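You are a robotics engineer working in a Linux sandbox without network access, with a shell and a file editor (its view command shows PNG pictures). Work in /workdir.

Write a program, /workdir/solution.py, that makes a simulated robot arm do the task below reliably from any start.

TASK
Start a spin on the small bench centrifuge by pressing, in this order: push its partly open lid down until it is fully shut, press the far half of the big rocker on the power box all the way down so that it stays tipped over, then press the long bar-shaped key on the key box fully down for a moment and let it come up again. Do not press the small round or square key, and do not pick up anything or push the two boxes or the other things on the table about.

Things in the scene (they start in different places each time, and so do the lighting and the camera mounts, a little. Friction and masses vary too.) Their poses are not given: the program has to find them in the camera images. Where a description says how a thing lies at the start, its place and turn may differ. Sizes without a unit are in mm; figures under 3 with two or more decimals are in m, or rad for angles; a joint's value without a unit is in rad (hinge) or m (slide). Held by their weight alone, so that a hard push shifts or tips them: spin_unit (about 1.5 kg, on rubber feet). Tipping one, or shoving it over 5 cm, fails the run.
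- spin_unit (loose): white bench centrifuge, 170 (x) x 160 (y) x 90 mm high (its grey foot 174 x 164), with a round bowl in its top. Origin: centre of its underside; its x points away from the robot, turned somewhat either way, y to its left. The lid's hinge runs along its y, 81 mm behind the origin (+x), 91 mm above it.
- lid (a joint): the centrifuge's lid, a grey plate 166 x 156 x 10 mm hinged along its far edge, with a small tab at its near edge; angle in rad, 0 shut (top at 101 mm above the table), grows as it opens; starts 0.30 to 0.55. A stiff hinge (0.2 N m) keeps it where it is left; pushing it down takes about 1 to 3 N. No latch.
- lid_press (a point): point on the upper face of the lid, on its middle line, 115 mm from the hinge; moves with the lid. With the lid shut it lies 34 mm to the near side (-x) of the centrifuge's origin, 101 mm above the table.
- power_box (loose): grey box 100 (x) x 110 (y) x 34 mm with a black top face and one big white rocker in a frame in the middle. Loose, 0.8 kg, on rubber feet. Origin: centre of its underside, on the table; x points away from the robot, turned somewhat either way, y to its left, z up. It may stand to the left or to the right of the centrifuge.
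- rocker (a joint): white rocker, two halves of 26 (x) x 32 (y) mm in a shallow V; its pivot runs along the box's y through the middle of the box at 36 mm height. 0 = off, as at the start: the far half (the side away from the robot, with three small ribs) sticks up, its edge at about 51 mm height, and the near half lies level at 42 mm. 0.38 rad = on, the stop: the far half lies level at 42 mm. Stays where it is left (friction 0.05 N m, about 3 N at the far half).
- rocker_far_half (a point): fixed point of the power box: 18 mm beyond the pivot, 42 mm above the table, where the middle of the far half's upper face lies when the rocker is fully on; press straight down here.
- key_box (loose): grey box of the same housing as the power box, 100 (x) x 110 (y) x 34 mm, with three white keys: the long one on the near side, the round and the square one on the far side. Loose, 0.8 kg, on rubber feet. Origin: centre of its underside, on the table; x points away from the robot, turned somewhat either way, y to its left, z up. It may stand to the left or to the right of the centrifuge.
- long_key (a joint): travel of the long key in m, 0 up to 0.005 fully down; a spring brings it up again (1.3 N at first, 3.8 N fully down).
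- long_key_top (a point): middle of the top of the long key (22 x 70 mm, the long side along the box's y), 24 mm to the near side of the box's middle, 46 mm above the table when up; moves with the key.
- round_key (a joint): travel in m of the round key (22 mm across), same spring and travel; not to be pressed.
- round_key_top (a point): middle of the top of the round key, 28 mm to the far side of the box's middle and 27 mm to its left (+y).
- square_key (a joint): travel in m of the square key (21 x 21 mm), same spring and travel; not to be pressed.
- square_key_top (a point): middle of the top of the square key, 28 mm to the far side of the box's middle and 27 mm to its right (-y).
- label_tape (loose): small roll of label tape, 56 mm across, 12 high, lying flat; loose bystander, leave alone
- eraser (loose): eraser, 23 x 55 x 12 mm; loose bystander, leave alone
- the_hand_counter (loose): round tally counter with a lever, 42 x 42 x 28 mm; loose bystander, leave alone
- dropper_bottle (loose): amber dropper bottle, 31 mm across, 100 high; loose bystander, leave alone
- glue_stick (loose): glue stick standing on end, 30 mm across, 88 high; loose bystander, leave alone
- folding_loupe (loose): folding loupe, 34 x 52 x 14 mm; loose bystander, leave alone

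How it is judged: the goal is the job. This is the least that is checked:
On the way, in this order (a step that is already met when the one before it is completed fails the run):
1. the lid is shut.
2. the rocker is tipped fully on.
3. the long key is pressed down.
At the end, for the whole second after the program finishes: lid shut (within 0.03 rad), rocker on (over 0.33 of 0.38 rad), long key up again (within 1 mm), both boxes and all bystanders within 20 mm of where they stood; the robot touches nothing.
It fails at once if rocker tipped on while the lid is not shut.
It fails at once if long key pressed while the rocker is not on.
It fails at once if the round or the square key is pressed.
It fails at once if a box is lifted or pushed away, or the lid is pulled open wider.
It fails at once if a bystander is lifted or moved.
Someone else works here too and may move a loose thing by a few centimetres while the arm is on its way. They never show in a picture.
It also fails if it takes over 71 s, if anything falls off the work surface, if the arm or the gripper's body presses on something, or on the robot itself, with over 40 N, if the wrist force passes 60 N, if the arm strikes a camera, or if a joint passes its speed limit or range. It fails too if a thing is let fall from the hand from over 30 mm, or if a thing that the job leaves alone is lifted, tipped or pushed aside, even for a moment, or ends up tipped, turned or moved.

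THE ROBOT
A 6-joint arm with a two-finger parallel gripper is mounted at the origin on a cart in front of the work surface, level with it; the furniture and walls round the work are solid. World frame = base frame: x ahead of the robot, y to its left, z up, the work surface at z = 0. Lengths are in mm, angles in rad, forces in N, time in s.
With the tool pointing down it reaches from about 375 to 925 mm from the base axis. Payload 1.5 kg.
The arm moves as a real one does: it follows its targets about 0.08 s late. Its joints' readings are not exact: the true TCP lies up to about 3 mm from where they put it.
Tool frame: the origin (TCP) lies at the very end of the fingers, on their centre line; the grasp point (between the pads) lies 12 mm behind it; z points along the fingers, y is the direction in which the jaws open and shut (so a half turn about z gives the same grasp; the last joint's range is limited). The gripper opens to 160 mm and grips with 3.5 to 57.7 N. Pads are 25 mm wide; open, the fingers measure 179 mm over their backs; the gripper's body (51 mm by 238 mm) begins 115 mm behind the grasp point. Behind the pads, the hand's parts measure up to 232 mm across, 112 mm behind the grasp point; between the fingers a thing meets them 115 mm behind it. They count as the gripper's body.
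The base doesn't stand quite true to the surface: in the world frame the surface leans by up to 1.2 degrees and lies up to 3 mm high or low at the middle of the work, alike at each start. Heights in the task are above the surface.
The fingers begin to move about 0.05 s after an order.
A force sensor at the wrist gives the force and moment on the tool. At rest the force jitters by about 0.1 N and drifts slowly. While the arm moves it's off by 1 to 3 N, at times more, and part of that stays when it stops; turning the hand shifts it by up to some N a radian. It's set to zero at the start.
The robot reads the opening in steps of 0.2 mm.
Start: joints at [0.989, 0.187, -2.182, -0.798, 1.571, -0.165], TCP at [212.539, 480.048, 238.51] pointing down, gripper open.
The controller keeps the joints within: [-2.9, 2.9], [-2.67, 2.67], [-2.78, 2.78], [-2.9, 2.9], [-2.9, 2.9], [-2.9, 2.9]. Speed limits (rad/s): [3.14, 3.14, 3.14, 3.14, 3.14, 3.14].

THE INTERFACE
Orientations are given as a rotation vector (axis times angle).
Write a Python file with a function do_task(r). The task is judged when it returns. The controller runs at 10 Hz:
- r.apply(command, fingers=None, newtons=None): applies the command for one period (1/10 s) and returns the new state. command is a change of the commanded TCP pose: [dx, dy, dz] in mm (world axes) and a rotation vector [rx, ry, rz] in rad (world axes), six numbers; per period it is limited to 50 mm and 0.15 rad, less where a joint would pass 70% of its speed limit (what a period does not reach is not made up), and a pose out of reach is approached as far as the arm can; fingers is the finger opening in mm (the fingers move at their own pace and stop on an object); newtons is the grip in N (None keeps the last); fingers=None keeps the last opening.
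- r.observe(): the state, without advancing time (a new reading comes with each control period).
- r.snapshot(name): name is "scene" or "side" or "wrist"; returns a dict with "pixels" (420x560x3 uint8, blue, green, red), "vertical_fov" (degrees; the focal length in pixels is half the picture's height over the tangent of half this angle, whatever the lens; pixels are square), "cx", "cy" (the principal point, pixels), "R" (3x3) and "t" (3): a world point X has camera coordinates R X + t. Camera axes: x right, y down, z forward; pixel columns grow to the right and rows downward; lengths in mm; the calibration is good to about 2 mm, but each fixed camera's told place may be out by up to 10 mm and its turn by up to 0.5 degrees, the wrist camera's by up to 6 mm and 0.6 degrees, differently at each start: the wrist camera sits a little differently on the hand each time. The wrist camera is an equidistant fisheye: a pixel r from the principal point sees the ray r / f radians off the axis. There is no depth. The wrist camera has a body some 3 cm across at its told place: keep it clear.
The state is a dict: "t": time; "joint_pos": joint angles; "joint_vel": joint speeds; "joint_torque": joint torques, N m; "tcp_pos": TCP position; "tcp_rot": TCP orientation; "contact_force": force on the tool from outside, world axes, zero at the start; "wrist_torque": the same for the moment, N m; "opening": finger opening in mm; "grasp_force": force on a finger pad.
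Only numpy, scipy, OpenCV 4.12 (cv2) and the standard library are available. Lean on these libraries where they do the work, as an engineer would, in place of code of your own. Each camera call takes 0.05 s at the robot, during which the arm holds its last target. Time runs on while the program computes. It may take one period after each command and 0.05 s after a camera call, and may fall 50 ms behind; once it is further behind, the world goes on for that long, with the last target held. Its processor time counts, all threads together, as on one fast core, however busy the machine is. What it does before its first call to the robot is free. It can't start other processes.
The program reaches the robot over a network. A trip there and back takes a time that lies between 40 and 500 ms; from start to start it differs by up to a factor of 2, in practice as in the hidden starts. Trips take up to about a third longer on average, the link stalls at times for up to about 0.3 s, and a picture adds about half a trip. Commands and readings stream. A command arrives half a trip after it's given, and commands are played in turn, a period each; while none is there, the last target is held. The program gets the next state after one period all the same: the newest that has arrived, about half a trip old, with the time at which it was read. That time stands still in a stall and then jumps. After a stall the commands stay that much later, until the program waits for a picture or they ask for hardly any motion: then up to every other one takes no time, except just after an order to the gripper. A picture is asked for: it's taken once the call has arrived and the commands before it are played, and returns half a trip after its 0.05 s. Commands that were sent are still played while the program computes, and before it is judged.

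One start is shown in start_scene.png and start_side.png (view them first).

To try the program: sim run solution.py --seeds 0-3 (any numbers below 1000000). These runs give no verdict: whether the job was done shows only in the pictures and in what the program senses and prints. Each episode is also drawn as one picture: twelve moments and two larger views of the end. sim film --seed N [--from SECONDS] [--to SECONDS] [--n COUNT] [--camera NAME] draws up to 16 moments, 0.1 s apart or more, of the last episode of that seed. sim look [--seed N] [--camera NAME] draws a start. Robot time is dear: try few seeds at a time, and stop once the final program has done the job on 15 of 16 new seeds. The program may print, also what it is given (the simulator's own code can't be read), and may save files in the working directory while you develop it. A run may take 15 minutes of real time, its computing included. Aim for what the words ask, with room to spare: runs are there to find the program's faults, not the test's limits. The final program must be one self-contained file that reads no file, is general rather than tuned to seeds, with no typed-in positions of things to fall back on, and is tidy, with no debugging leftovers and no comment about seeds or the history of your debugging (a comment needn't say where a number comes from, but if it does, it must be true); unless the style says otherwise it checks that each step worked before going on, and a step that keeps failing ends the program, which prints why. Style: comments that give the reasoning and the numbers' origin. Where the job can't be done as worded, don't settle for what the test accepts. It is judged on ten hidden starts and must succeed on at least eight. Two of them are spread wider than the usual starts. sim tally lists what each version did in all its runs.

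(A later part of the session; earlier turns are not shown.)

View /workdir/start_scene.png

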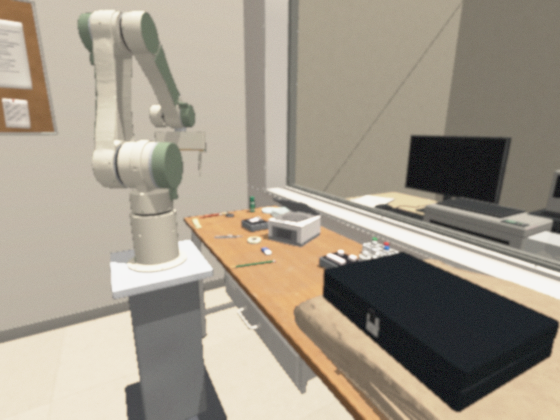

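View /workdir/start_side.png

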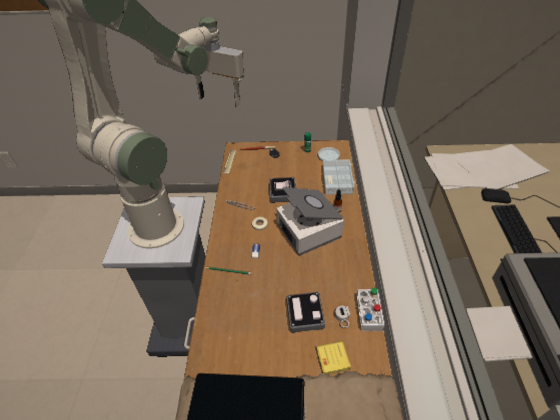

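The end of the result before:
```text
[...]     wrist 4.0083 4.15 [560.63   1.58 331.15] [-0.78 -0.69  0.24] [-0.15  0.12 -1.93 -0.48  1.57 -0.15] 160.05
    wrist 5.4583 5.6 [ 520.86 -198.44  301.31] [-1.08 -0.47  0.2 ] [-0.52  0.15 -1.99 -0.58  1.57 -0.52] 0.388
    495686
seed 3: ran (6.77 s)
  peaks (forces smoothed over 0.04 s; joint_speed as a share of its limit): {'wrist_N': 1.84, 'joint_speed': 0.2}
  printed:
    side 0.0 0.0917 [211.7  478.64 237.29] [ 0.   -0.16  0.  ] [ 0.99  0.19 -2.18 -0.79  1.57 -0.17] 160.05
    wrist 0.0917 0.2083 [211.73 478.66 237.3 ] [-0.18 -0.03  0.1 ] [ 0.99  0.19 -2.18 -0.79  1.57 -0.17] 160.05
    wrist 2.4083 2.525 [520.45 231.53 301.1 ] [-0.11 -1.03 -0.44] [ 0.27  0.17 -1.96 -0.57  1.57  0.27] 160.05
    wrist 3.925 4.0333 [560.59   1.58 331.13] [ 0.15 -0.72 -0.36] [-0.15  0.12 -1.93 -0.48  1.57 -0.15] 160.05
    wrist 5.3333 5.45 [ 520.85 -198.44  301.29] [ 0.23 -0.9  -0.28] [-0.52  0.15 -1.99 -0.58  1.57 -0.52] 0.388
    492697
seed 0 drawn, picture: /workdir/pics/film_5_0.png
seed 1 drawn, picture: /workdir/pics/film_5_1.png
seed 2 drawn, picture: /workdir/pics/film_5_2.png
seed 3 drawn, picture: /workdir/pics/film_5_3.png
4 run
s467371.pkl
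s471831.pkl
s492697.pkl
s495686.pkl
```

```bash
cd /workdir; python3 -c "
import cv2,numpy as np,pickle,glob
D=[pickle.load(open(f,'rb')) for f in sorted(glob.glob('data/s*.pkl'))]
cv2.imwrite('m.png',np.vstack([np.hstack([c['pixels'] for c in d[2:]]) for d in D]))
cv2.imwrite('m2.png',cv2.resize(D[0][4]['pixels'],None,fx=3,fy=3,interpolation=cv2.INTER_CUBIC))
from scipy.spatial.transform import Rotation as Ro
np.set_printoptions(precision=3,suppress=True)
for d in D:
  for c in d[1:]:
    s=c['state'];Rt=Ro.from_rotvec(s['tcp_rot']).as_matrix()
    print(Rt.T@(-c['R'].T@c['t']-s['tcp_pos']),Ro.from_matrix(Rt.T@c['R'].T).as_rotvec(),c['cx'],c['cy'],c['vertical_fov'])
"
```

View /workdir/m.png

View /workdir/m2.png

```text
[  76.738   24.565 -198.999] [-0.193 -0.192  1.562] 281.60464320901036 208.46062817555477 60.53611171807771
[  76.594   24.486 -198.731] [-0.194 -0.193  1.562] 281.60464320901036 208.46062817555477 60.53611171807771
[  76.637   24.61  -198.893] [-0.193 -0.193  1.562] 281.60464320901036 208.46062817555477 60.53611171807771
[  76.698   24.539 -198.885] [-0.193 -0.193  1.562] 281.60464320901036 208.46062817555477 60.53611171807771
[  76.75    24.554 -199.005] [-0.193 -0.192  1.562] 281.60464320901036 208.46062817555477 60.53611171807771
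[  76.612   24.487 -198.737] [-0.194 -0.193  1.562] 281.60464320901036 208.46062817555477 60.53611171807771
[  76.665   24.605 -198.952] [-0.193 -0.193  1.562] 281.60464320901036 208.46062817555477 60.53611171807771
[  76.699   24.536 -198.821] [-0.193 -0.193  1.562] 281.60464320901036 208.46062817555477 60.53611171807771
[  76.743   24.575 -199.011] [-0.193 -0.192  1.562] 281.60464320901036 208.46062817555477 60.53611171807771
[  76.629   24.473 -198.796] [-0.194 -0.193  1.562] 281.60464320901036 208.46062817555477 60.53611171807771
[  76.679   24.598 -198.955] [-0.193 -0.193  1.562] 281.60464320901036 208.46062817555477 60.53611171807771
[  76.692   24.548 -198.836] [-0.193 -0.193  1.562] 281.60464320901036 208.46062817555477 60.53611171807771
[  76.76    24.552 -199.025] [-0.193 -0.192  1.562] 281.60464320901036 208.46062817555477 60.53611171807771
[  76.608   24.485 -198.768] [-0.194 -0.193  1.562] 281.60464320901036 208.46062817555477 60.53611171807771
[  76.652   24.6   -198.917] [-0.193 -0.193  1.562] 281.60464320901036 208.46062817555477 60.53611171807771
[  76.692   24.55  -198.849] [-0.193 -0.193  1.562] 281.60464320901036 208.46062817555477 60.53611171807771
```

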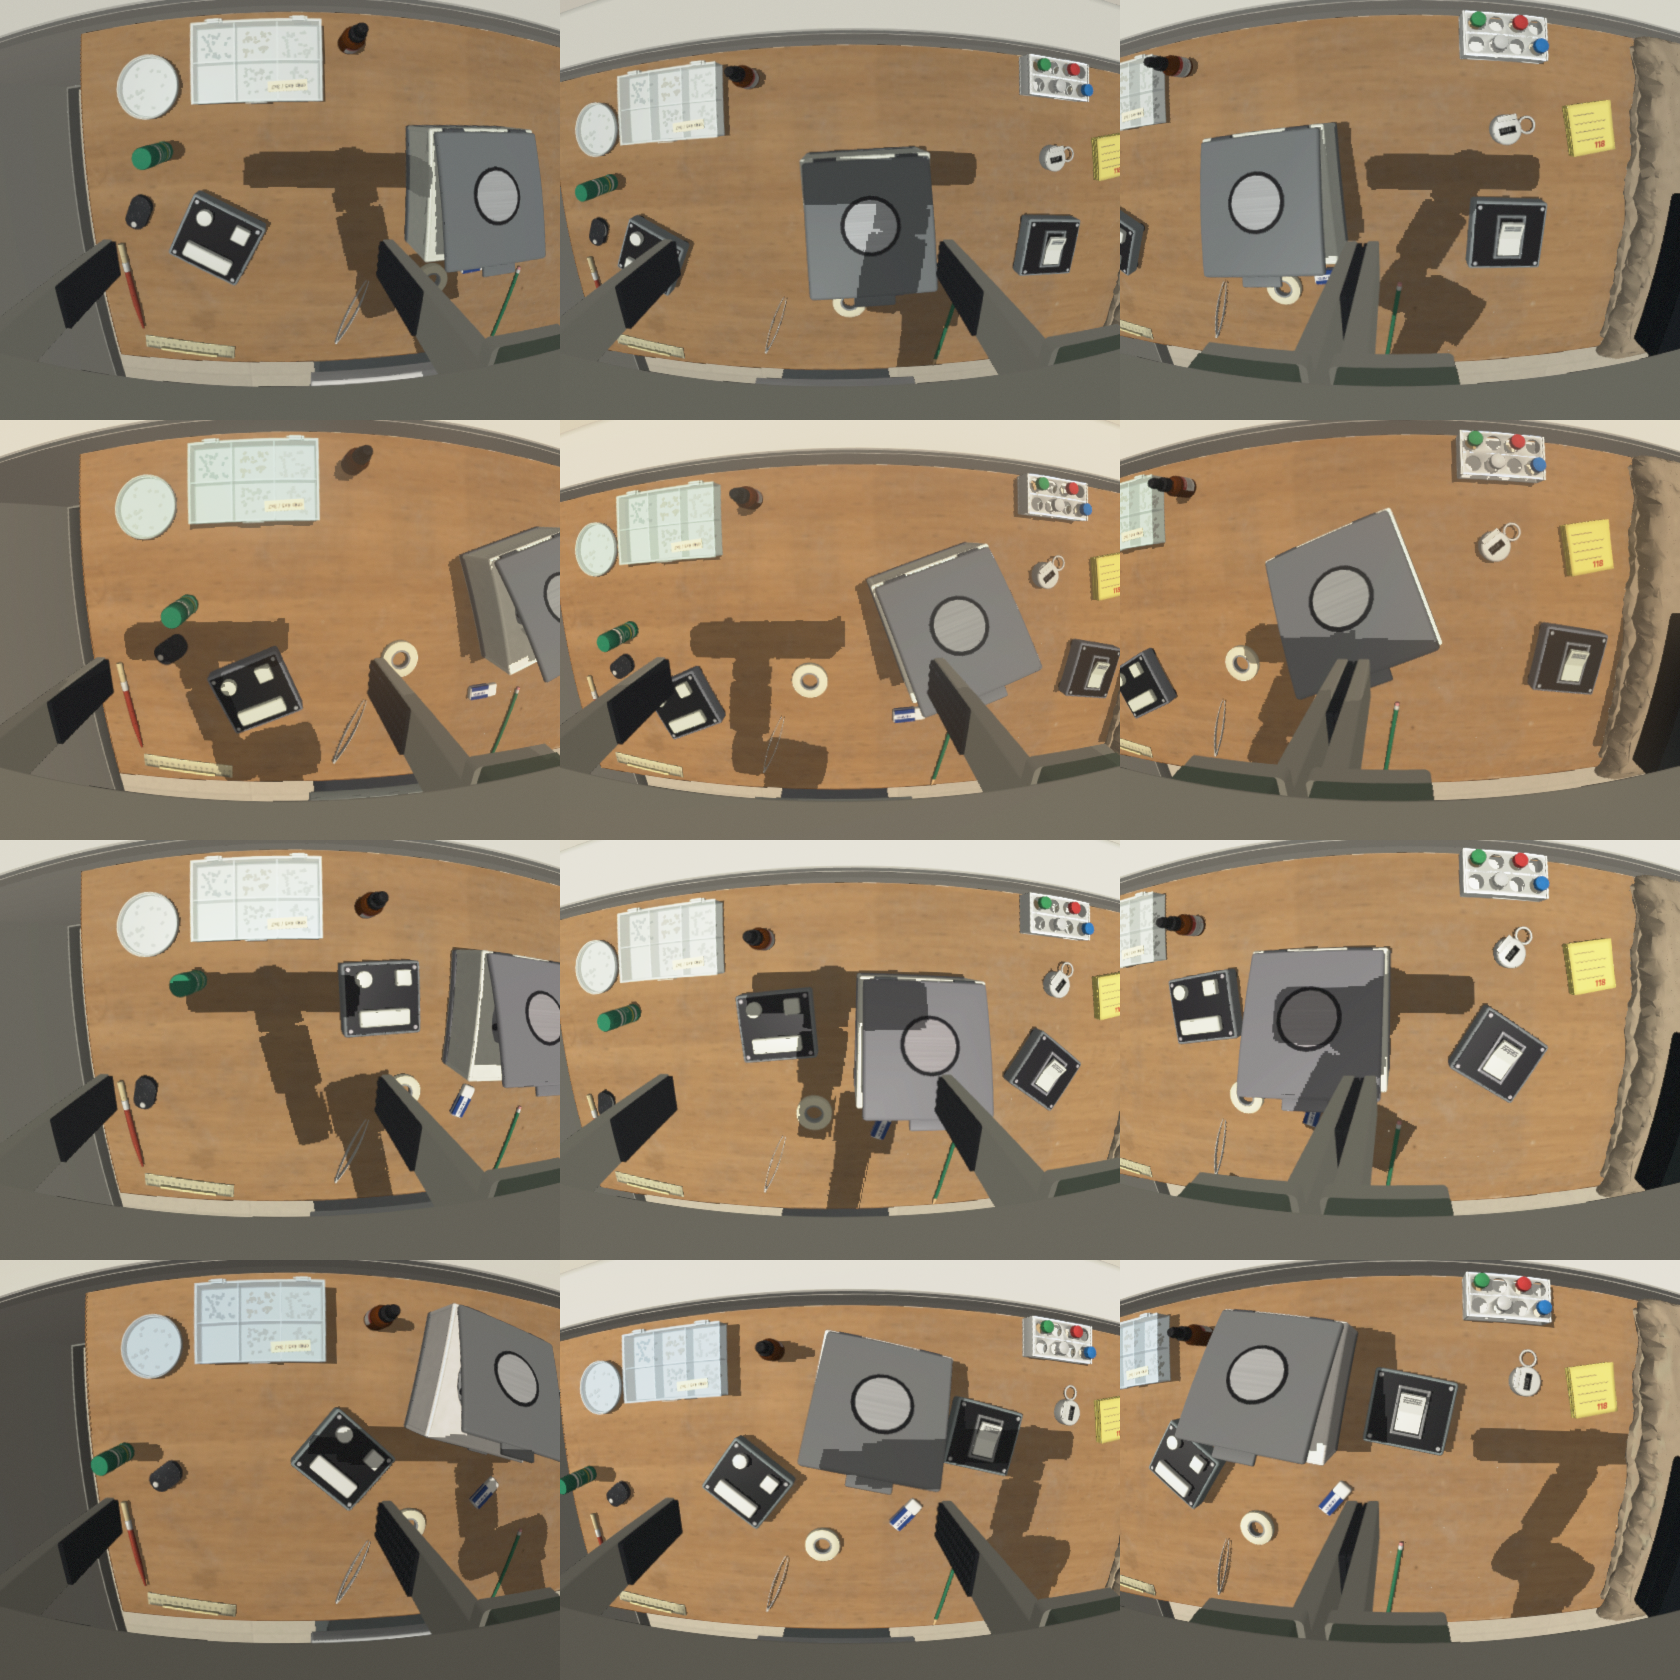

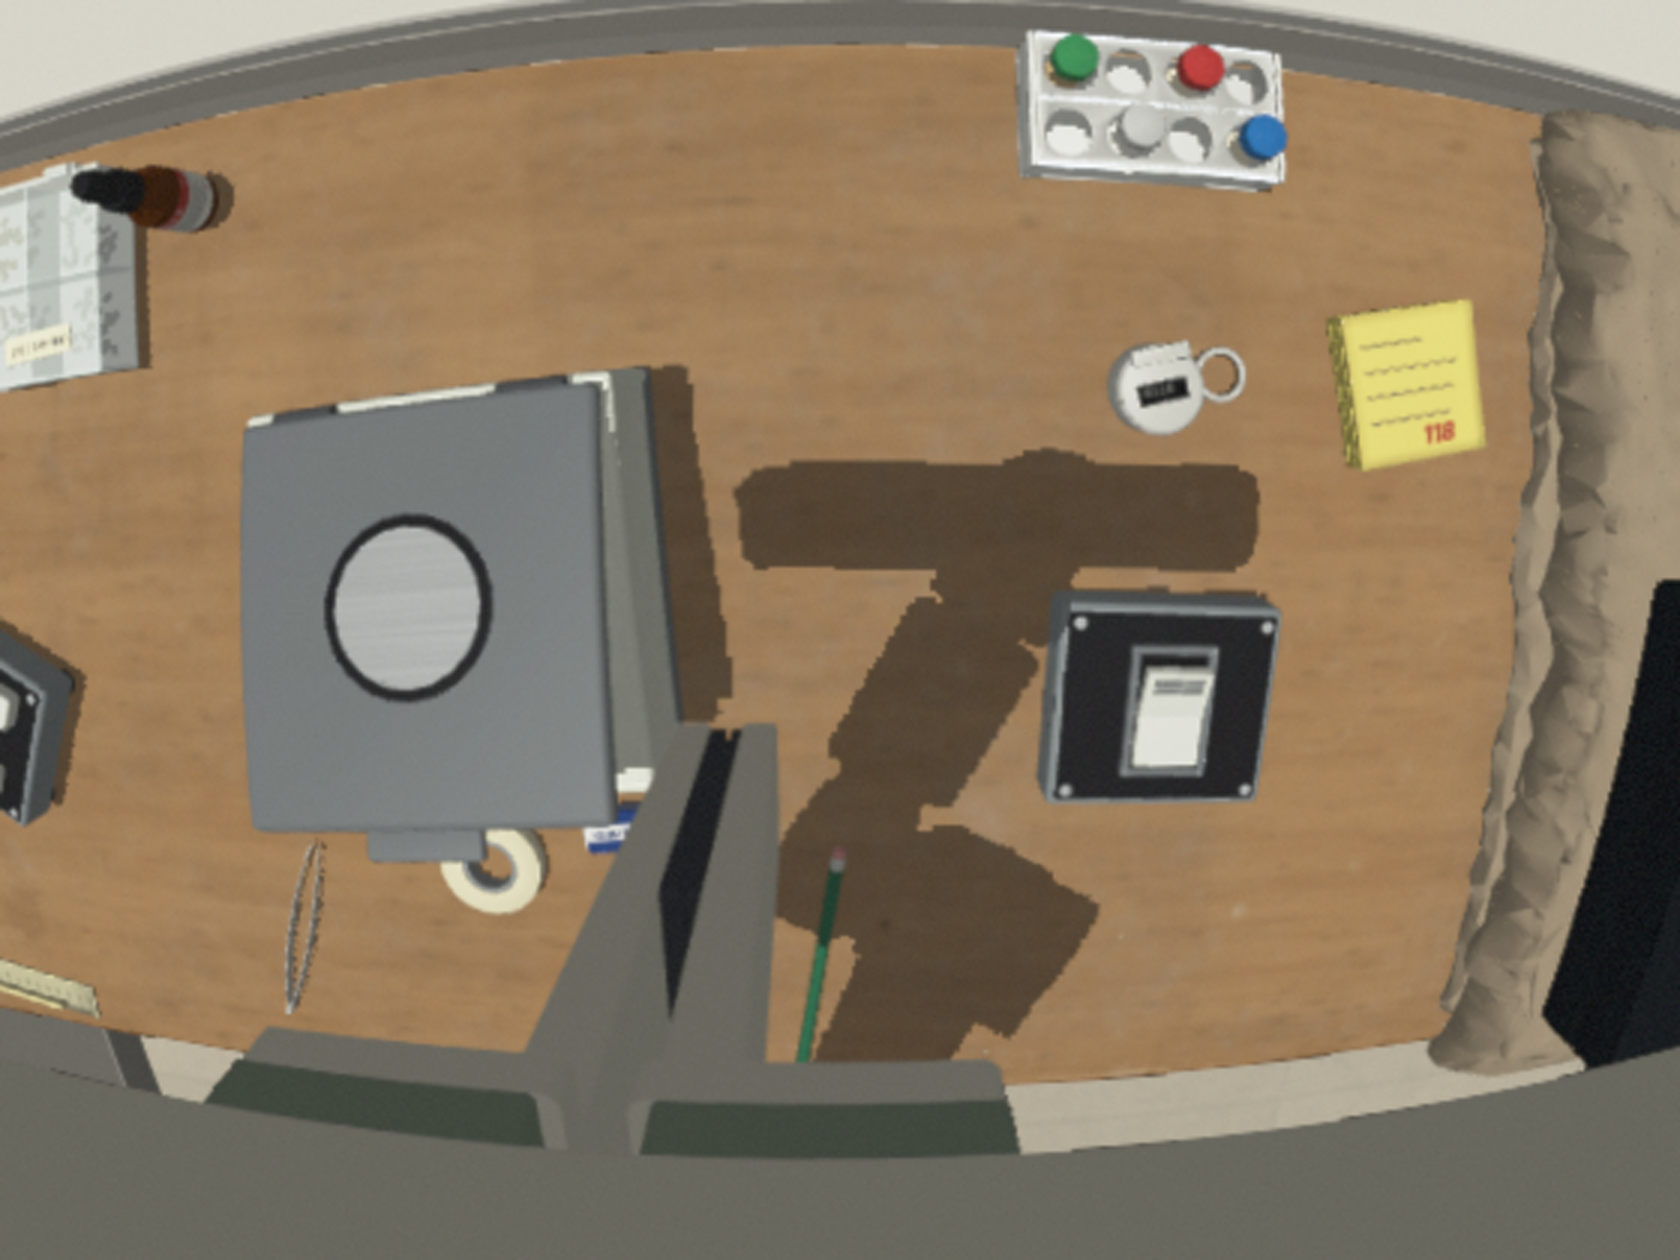

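```bash
cd /workdir; cat > util.py <<'E'
import cv2,numpy as np,pickle,glob
from scipy.spatial.transform import Rotation as Ro
np.set_printoptions(precision=2,suppress=True,linewidth=150)
D=[pickle.load(open(f,'rb')) for f in sorted(glob.glob('data/s*.pkl'))]
def proj(c,X):
    Y=X@c['R'].T+c['t'];f=210/np.tan(np.radians(c['vertical_fov'])/2)
    r=np.hypot(Y[...,0],Y[...,1]);k=f*np.arctan2(r,Y[...,2])/r
    return np.stack([c['cx']+k*Y[...,0],c['cy']+k*Y[...,1]],-1)
def plane(c,o,a,b,n,res):
    g=(np.arange(n)-n//2)*res
    X=np.array(o)+g[None,:,None]*np.array(a)+g[:,None,None]*np.array(b)
    return cv2.remap(c['pixels'],proj(c,X).astype('f'),None,cv2.INTER_CUBIC)
E
python3 -c "
from util import *
rows=[]
for sg in (-1,1):
  row=[]
  for d in D:
    c=d[2];s=c['state'];Rt=Ro.from_rotvec(s['tcp_rot']).as_matrix()
    im=plane(c,s['tcp_pos']+Rt@[0,80*sg,-20],Rt[:,0],Rt[:,2],400,.2)
    im=(255*(im/255)**.5).astype('u1')
    for k in range(0,400,50): im[k,::4]=(0,255,0);im[::4,k]=(0,255,0)
    row.append(im)
  rows.append(np.hstack(row))
rows.append(np.hstack([cv2.resize((255*(x/255)**.6).astype('u1'),(400,400),interpolation=cv2.INTER_CUBIC) for x in (D[0][1]['pixels'][225:335,35:145],D[0][1]['pixels'][225:335,350:460],D[1][2]['pixels'][225:335,340:450],D[3][4]['pixels'][225:335,185:295])]))
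cv2.imwrite('m.png',np.vstack(rows))
cv2.imwrite('m2.png',np.hstack([plane(D[2][2],[530,130,34],[0,-1,0],[-1,0,0],800,.25),plane(D[3][4],[600,-200,34],[0,-1,0],[-1,0,0],800,.25)]))
"
```

View /workdir/m.png

View /workdir/m2.png

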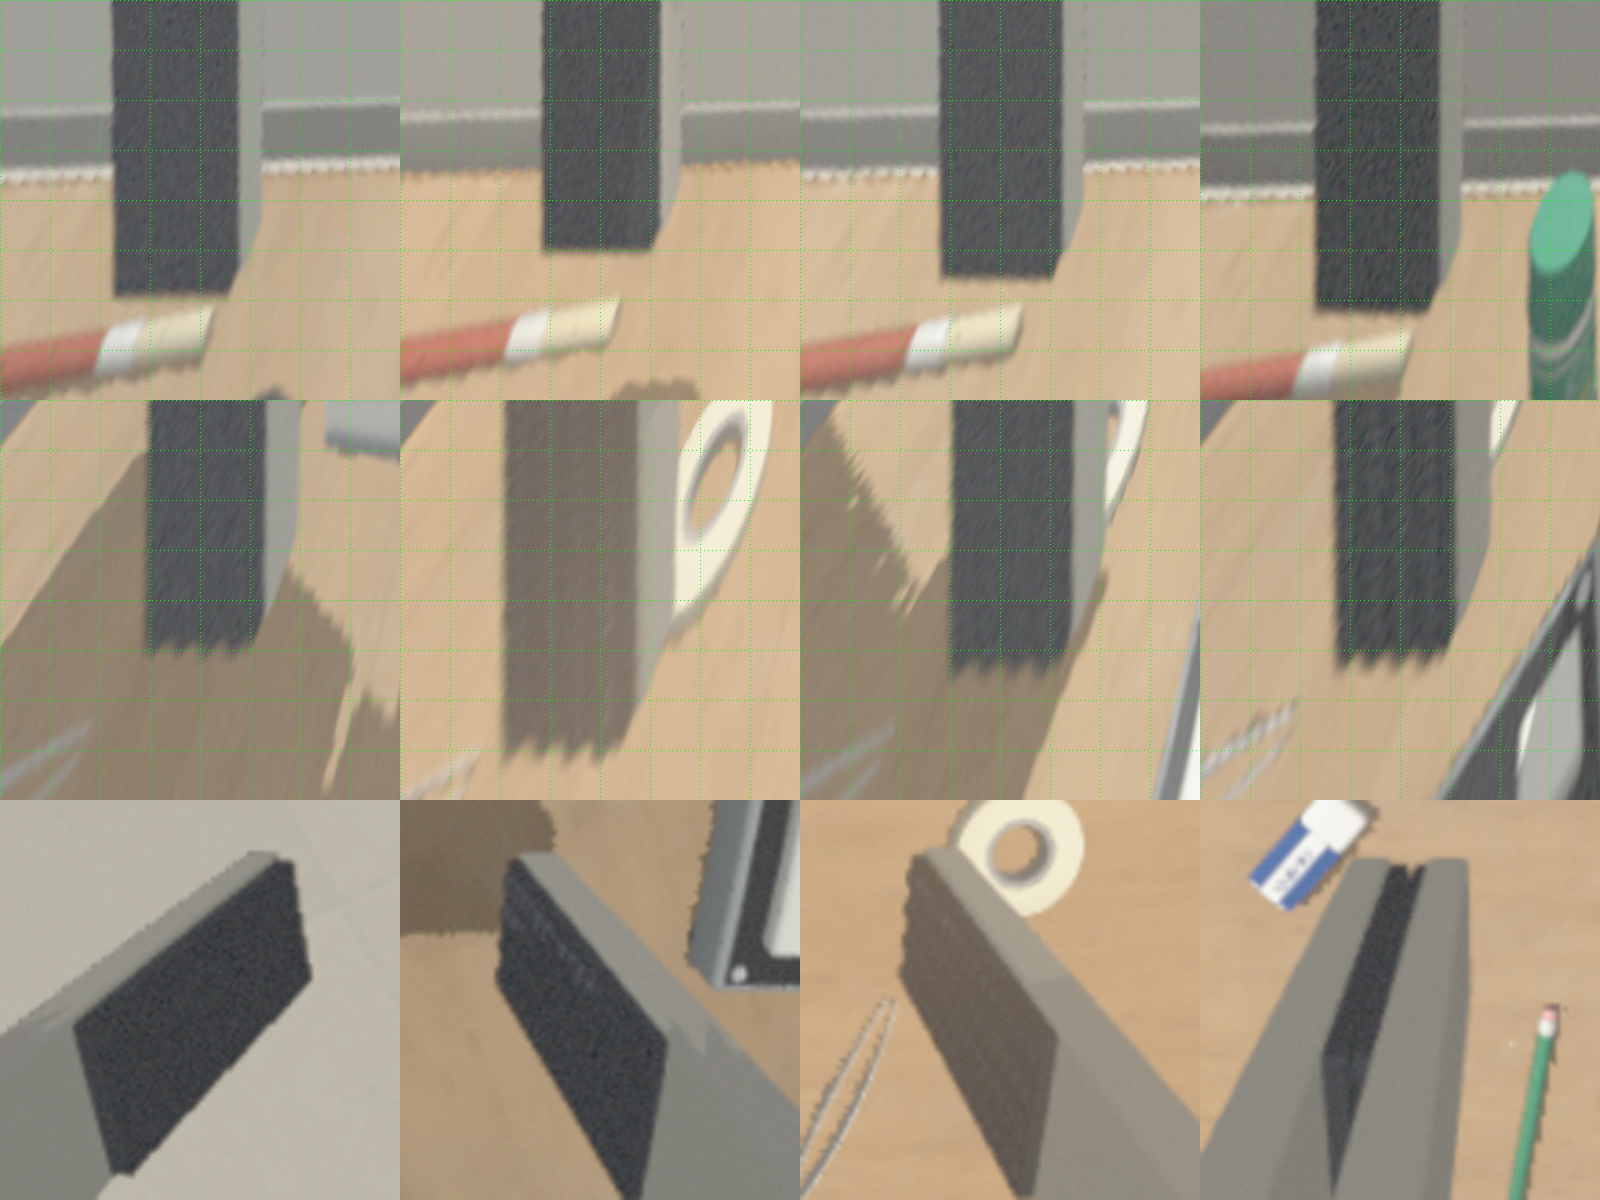

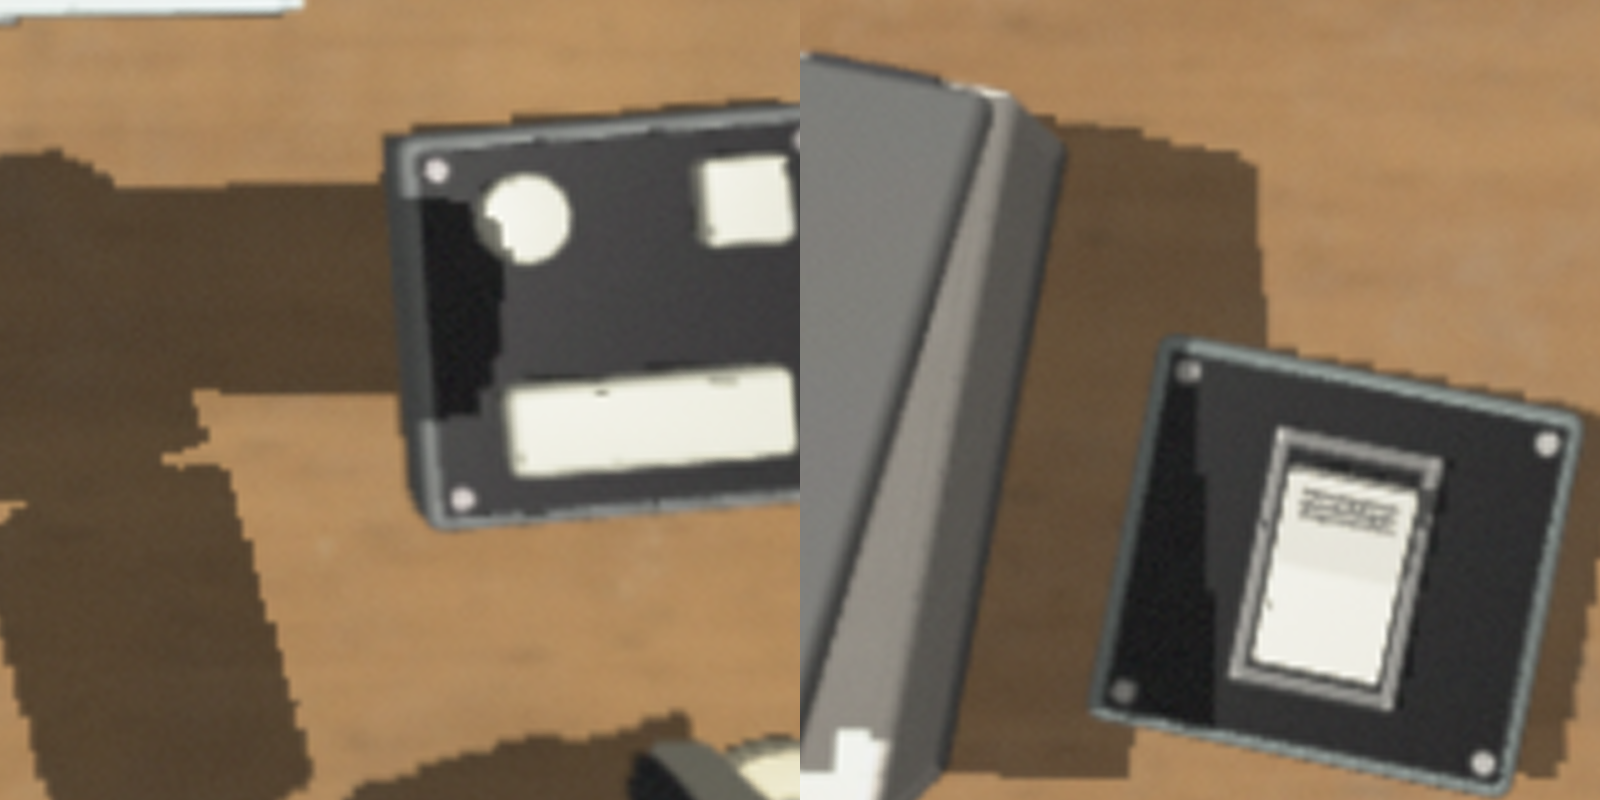

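```bash
cd /workdir; cat > vision.py <<'E'
import cv2
import numpy as np
from scipy.optimize import least_squares
from scipy.spatial.transform import Rotation

cv2.setNumThreads(1)  # processor time of all threads counts, so more gain nothing
UP = np.array([0.0, 0.0, 1.0])


class Failure(Exception):
    """A step could not be done; the message says why."""


# ---------------------------------------------------------------- camera

class View:
    """A wrist picture and its fisheye model, corrected by `mount`
    (rotation vector and shift, in the camera's frame)."""

    def __init__(self, shot, state, mount):
        self.shot, self.state = shot, state
        self.f = shot["pixels"].shape[0] / 2 / np.tan(np.radians(shot["vertical_fov"]) / 2)
        self.centre = np.array([shot["cx"], shot["cy"]])
        # In log brightness an edge is as strong in the arm's shadow as in the
        # light; the offset keeps the noise of black surfaces small.
        self.log = np.log(cv2.GaussianBlur(shot["pixels"].astype(np.float32), (0, 0), 0.7) + 15)
        self.free = np.ones(self.log.shape[:2], np.uint8)
        self.set_mount(mount)

    def set_mount(self, mount):
        turn = cv2.Rodrigues(np.array(mount[:3], float))[0]
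        self.R = turn @ self.shot["R"]
        self.t = turn @ self.shot["t"] + mount[3:]
        self.eye = -self.R.T @ self.t

    def project(self, points):
        cam = points @ self.R.T + self.t
        off_axis = np.hypot(cam[..., 0], cam[..., 1]) + 1e-9
        scale = self.f * np.arctan2(off_axis, cam[..., 2]) / off_axis
        return self.centre + scale[..., None] * cam[..., :2]

    def tool_to_world(self, points):
        axes = Rotation.from_rotvec(self.state["tcp_rot"]).as_matrix()
        return points @ axes.T + self.state["tcp_pos"]

    def mask_hand(self):
        """Blank what the hand hides: two wedges a little fatter than the
        fingers, and the bottom rows, which the gripper's body fills."""
        inner = self.state["opening"] / 2 - 2
        for side in (-1, 1):
            wedge = np.array([(x, side * y, z) for z, thick in ((2, 14), (-115, 20))
                              for x in (-15, 15) for y in (inner, inner + thick)])
            pixels = self.project(self.tool_to_world(wedge)).round().astype(np.int32)
            cv2.fillConvexPoly(self.free, cv2.convexHull(pixels), 0)
        self.free[340:] = 0

    def sample(self, pixels):
        """Log colour at a 2-D array of pixels, and which of them can be seen."""
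        pixels = pixels.astype(np.float32)
        colour = cv2.remap(self.log, pixels, None, cv2.INTER_LINEAR, borderMode=cv2.BORDER_REPLICATE)
        return colour, cv2.remap(self.free, pixels, None, cv2.INTER_NEAREST) > 0

    def plan(self, height):
        """The picture redrawn on a level plane, rows along x and columns along
        y: (log colour, visibility, world point of each cell)."""
        reach = self.eye[2] - height  # the lens sees about 45 degrees to either side
        steps = np.arange(-reach, reach, PLAN_CELL)
        x, y = np.meshgrid(self.eye[0] + steps, self.eye[1] + steps, indexing="ij")
        points = np.dstack([x, y, np.full_like(x, height)])
        colour, seen = self.sample(self.project(points))
        left, top, w, h = cv2.boundingRect(seen.astype(np.uint8))
        crop = np.s_[top:top + h, left:left + w]
        return colour[crop], seen[crop], points[crop]

PLAN_CELL = 2.0

# ---------------------------------------------------------------- edge fitting
# An outline is an (n, 2, 3) array: points on an edge, each paired with a point
# a little further along it, counter-clockwise as the camera sees the face.
# A model is a list of (outline, shade): how the inside compares to the outside.

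BRIGHT, DARK, EITHER = 1, -1, 0
MIN_EDGE = 0.05


def line(a, b, spacing=4.0):
    a, b = np.array(a, float), np.array(b, float)
    length = np.linalg.norm(b - a)
    along = np.linspace(3, length - 3, round(length / spacing))  # corners are rounded: skip 3 mm
    return a + (along[:, None, None] + [[0], [0.1]]) * (b - a) / length


def rectangle(x0, x1, y0, y1, z, spacing=4.0):
    c = [(x0, y0, z), (x1, y0, z), (x1, y1, z), (x0, y1, z)]
    return np.concatenate([line(c[i - 1], c[i], spacing) for i in range(4)])


def circle(x, y, z, radius, count):
    a = np.linspace(0, 2 * np.pi, count, endpoint=False)[:, None] + [0, 0.01]
    return np.dstack([x + radius * np.cos(a), y + radius * np.sin(a), np.full_like(a, z)])


def hinged(points, angle, pivot):
    """Turn points given relative to a pivot about y; a positive angle lifts the -x side."""
    c, s = np.cos(angle), np.sin(angle)
    return points @ np.array([[c, 0, -s], [0, 1, 0], [s, 0, c]]) + pivot


def placed(points, pose):
    """A thing's own coordinates to the world's; a pose is (x, y, z, yaw, joint)."""
    c, s = np.cos(pose[3]), np.sin(pose[3])
    return points @ np.array([[c, s, 0], [-s, c, 0], [0, 0, 1]]) + pose[:3]


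def match_edges(view, model, reach):
    """Seek each model point's edge within `reach` pixels across the outline.
    Returns the pixels found, the normals, which were found and which are in view."""
    pixels = view.project(np.concatenate([outline for outline, _ in model]))
    shade = np.concatenate([np.full(len(outline), s) for outline, s in model])[:, None]
    along = pixels[:, 1] - pixels[:, 0]
    inward = np.c_[along[:, 1], -along[:, 0]] / np.linalg.norm(along, axis=1)[:, None]
    offsets = np.arange(-reach - 0.75, reach + 0.76, 0.25)
    colour, seen = view.sample(pixels[:, :1] + offsets[:, None] * inward[:, None])

    def slope(values):
        change = values[:, 4:] - values[:, :-4]  # across one pixel
        return np.where(shade == EITHER, np.sqrt((change ** 2).mean(2)), shade * change.mean(2))

    # Log brightness tells how strong an edge is, but would pull its place
    # towards the dark side, so the place is taken from linear brightness.
    strength, linear = slope(colour)[:, 1:-1], slope(np.exp(colour))
    offsets = offsets[3:-3]
    peak = (linear[:, 1:-1] >= linear[:, :-2]) & (linear[:, 1:-1] > linear[:, 2:]) & (strength > MIN_EDGE)
    merit = peak * np.sqrt(np.abs(strength)) * np.exp(-(offsets / reach) ** 2)
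    found_at = pixels[:, 0] + offsets[merit.argmax(1), None] * inward
    seen = seen.all(1)
    return found_at, inward, seen & peak.any(1), seen


def fit_edges(view, model_of, start, prior, spread, reaches):
    """Adjust the parameters of `model_of` until its edges lie on the picture's.
    `prior` and `spread` hold those that the picture says little about."""
    params = np.array(start, float)
    for reach in reaches:
        found_at, normal, found, _ = match_edges(view, model_of(params), reach)

        def residuals(p):
            points = np.concatenate([outline[:, 0] for outline, _ in model_of(p)])
            miss = ((view.project(points) - found_at) * normal).sum(1)
            return np.r_[miss[found], (p - prior) / spread]

        params = least_squares(residuals, params, loss="cauchy", f_scale=reach / 4,
                               x_scale="jac", max_nfev=5).x
    return params


def support(view, model, reach=1.5):
    """Share of the model that lies on an edge of the picture, every outline
    weighing the same. Up to 30% of the model may be hidden without loss."""
    _, _, found, seen = match_edges(view, model, reach)
    weight = np.concatenate([np.full(len(outline), 1 / len(outline)) for outline, _ in model])
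    return weight[found].sum() / max(weight[seen].sum(), 0.7 * len(model))


def best_matches(image, seen, templates, count):
    """The best separate places of same-sized templates: ((row, column), template index)."""
    half = templates[0].shape[0] // 2
    image = np.where(seen, image, np.median(image[seen]))
    image = cv2.copyMakeBorder(image, half, half, half, half, cv2.BORDER_REPLICATE)
    scores = np.array([cv2.matchTemplate(image, t, cv2.TM_CCOEFF_NORMED) for t in templates])
    best = scores.max(0) * seen
    for _ in range(count):
        column, row = cv2.minMaxLoc(best)[3]
        yield (row, column), scores[:, row, column].argmax()
        cv2.circle(best, (column, row), half // 2, 0, -1)


PAD_LEN = 61
def calibrate_mount(views):
    view = View(views[0].shot, views[0].state, np.zeros(6))
    view.log = np.log(np.mean([np.exp(v.log) for v in views], axis=0))
    half = view.state["opening"] / 2
    pads = []
    for side in (-1, 1):
        y = side * half
        edges = [((-10.5, y, 0), (10.5, y, 0)),
                 ((12.5, y + side * 2, -5), (12.5, y + side * 2, -PAD_LEN)),
                 ((12.5, y, -PAD_LEN), (-12.5, y, -PAD_LEN)),
                 ((-12.5, y, -PAD_LEN), (-12.5, y, -5))]
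        pads += [(view.tool_to_world(line(*ends[::-side], spacing=2.0)), DARK) for ends in edges]

    def model_of(mount):
        view.set_mount(mount)
        return pads

    spread = np.array([0.005] * 3 + [3.0] * 3)
    shifts = np.arange(-8, 9, 2.0)
    start = max((np.array([0, 0, 0, x, y, z]) for x in shifts for y in shifts for z in (-4, 0, 4)),
                key=lambda m: support(view, model_of(m), 2.5))
    mount = fit_edges(view, model_of, start, np.zeros(6), spread, (5, 3, 2, 2))
    return mount, support(view, model_of(mount)), view, pads


class Thing:
    SPREAD = np.array([100, 100, 4, 1, 0.3])

    def refine(self, view, start):
        prior = np.array(start, float)
        prior[2] = 0
        pose = fit_edges(view, lambda p: self.model(p, view.eye), start, prior, self.SPREAD, (6, 4, 2.5, 2))
        return support(view, self.model(pose, view.eye)), pose

    def detect(self, view):
        return max((self.refine(view, guess) for guess in self.guesses(view)), key=lambda f: f[0])


class Centrifuge(Thing):
    name = "centrifuge"
    HINGE = np.array([81.0, 0.0, 91.0])
    WINDOW = np.array([-81.0, 0.0, 10.0])
    LID = [(rectangle(-166, 0, -78, 78, 9, spacing=6), EITHER),
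           (circle(*WINDOW, 34, 40), DARK), (circle(*WINDOW, 30, 40), BRIGHT)]

    def model(self, pose, eye):
        return [(placed(hinged(o, pose[4], self.HINGE), pose), shade) for o, shade in self.LID]

    def guesses(self, view):
        colour, seen, points = view.plan(hinged(self.WINDOW, 0.4, self.HINGE)[2])
        dark_lines = cv2.morphologyEx(colour.mean(2), cv2.MORPH_BLACKHAT, np.ones((5, 5), np.uint8))
        x, y = np.mgrid[-22:23, -22:23] * PLAN_CELL
        rings = [np.exp(-((np.hypot(x / squash, y + shear * x) - 32) / 3.5) ** 2).astype(np.float32)
                 for squash in (0.8, 0.95, 1.1) for shear in (-0.2, 0, 0.2)]
        for cell, _ in best_matches(dark_lines, seen, rings, 2):
            ray = points[cell] - view.eye
            poses = []
            for angle in np.arange(0, 0.71, 0.1):
                for yaw in np.arange(-0.96, 0.97, 0.08):
                    window = placed(hinged(self.WINDOW, angle, self.HINGE), np.array([0, 0, 0, yaw]))
                    origin = view.eye + ray * (window[2] - view.eye[2]) / ray[2] - window
                    poses.append(np.r_[origin, yaw, angle])
            poses.sort(key=lambda p: -support(view, self.model(p, view.eye)[:1], 4))
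            yield from poses[:2]


class Box(Thing):
    TOP = 34.0
    FACE = [(rectangle(-46, 46, -51, 51, TOP), DARK),
            (np.concatenate([circle(x, y, TOP + 1, 3, 8) for x in (-41, 41) for y in (-46, 46)]), BRIGHT)]

    def guesses(self, view):
        colour, seen, points = view.plan(self.TOP + 4)
        u, v = np.mgrid[-38:39, -38:39] * PLAN_CELL
        yaws = np.arange(-1.2, 1.21, 0.12)
        templates = []
        for yaw in yaws:
            x, y = u * np.cos(yaw) + v * np.sin(yaw), v * np.cos(yaw) - u * np.sin(yaw)
            drawing = 1.5 * self.white(x, y) - ((abs(x) < 49) & (abs(y) < 54))
            templates.append(cv2.GaussianBlur(drawing.astype(np.float32), (0, 0), 1))
        for cell, i in best_matches(colour[..., 2], seen, templates, 3):
            yield np.r_[points[cell][:2], 0, yaws[i], 0]


class PowerBox(Box):
    name = "power box"
    PIVOT = np.array([0.0, 0.0, 36.0])
    ON = 0.38
    NEAR = np.concatenate([line((0, 16, 6), (-26, 16, 6)), line((-26, 16, 6), (-26, -16, 6)), line((-26, -16, 6), (0, -16, 6))])
    FAR = NEAR * [-1, -1, 1]
    FRAME = rectangle(-32, 32, -21, 21, 37)

    @staticmethod
    def white(x, y):
        return (abs(x) < 28) & (abs(y) < 18)

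    def model(self, pose, eye):
        parts = self.FACE + [(self.FRAME, BRIGHT), (hinged(self.NEAR, pose[4], self.PIVOT), BRIGHT),
                             (hinged(self.FAR, pose[4] - self.ON, self.PIVOT), BRIGHT)]
        return [(placed(o, pose), shade) for o, shade in parts]


class KeyBox(Box):
    name = "key box"
    SPREAD = np.array([100, 100, 4, 1, 4])
    KEYS = [rectangle(-35, -13, -35, 35, 46), circle(28, 27, 46, 11, 16), rectangle(17.5, 38.5, -37.5, -16.5, 46)]

    @staticmethod
    def white(x, y):
        return ((abs(x + 24) < 11) & (abs(y) < 35)) | (np.hypot(x - 28, abs(y) - 27) < 12)

    def model(self, pose, eye):
        parts = [(placed(o, pose), shade) for o, shade in self.FACE]
        for key, travel in zip(self.KEYS, (pose[4], 0, 0)):
            key = placed(key - travel * UP, pose)
            along, to_eye = key[:, 1] - key[:, 0], eye - key[:, 0]
            key[along[:, 1] * to_eye[:, 0] > along[:, 0] * to_eye[:, 1], :, 2] = pose[2] + self.TOP
            parts.append((key, BRIGHT))
        return parts
E
cat >> util.py <<'E'
def overlay(V,view,model,size=400):
    at,n,found,seen=V.match_edges(view,model,1.5)
    px=view.project(np.concatenate([o[:,0] for o,_ in model]))
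    c=(px.max(0)+px.min(0))/2;h=(px.max(0)-px.min(0)).max()/2+10;k=size/2/h
    M=np.array([[k,0,size/2-k*c[0]],[0,k,size/2-k*c[1]]])
    im=cv2.warpAffine((255*(view.shot['pixels']/255)**.7).astype('u1'),M,(size,size),flags=cv2.INTER_CUBIC)
    for p,f,s in zip(px,found,seen):
        cv2.circle(im,tuple((M@np.r_[p,1]).round().astype(int).tolist()),1,(0,255,0) if f else (0,0,255) if s else (255,0,0),-1)
    return im
def sheet(ims,n,name):
    ims=ims+[ims[0]*0]*(-len(ims)%n)
    cv2.imwrite(name,np.vstack([np.hstack(ims[i:i+n]) for i in range(0,len(ims),n)]))
E
cat > t1.py <<'E'
from util import *
import vision as V,time
ims=[];cal=[]
for d in D:
    vs=[V.View(c,c['state'],np.zeros(6)) for c in d[1:]]
    t=time.time();m,s,v,pads=V.calibrate_mount(vs[:3]);print('mount',np.degrees(m[:3]),m[3:],s,time.time()-t)
    cal.append(overlay(V,v,pads,1600)[600:1000])
    for v in vs: v.set_mount(m);v.mask_hand()
    for T in (V.Centrifuge(),V.PowerBox(),V.KeyBox()):
        res=[]
        for v in vs[1:]:
            t=time.time();s,p=T.detect(v);print(' ',T.name,round(s,2),p,round(time.time()-t,2));res.append((s,p,v))
        s,p,v=max(res,key=lambda a:a[0]);ims.append(overlay(V,v,T.model(p,v.eye),500))
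sheet(ims,3,'m.png');sheet(cal,1,'m2.png')
E
python3 t1.py
```

View /workdir/m.png

View /workdir/m2.png

```text
Traceback (most recent call last):
  File "/workdir/t1.py", line 2, in <module>
    import vision as V,time
  File "/workdir/vision.py", line 245, in <module>
    class Box(Thing):
  File "/workdir/vision.py", line 248, in Box
    (np.concatenate([circle(x, y, TOP + 1, 3, 8) for x in (-41, 41) for y in (-46, 46)]), BRIGHT)]
                                  ^^^
NameError: name 'TOP' is not defined
```

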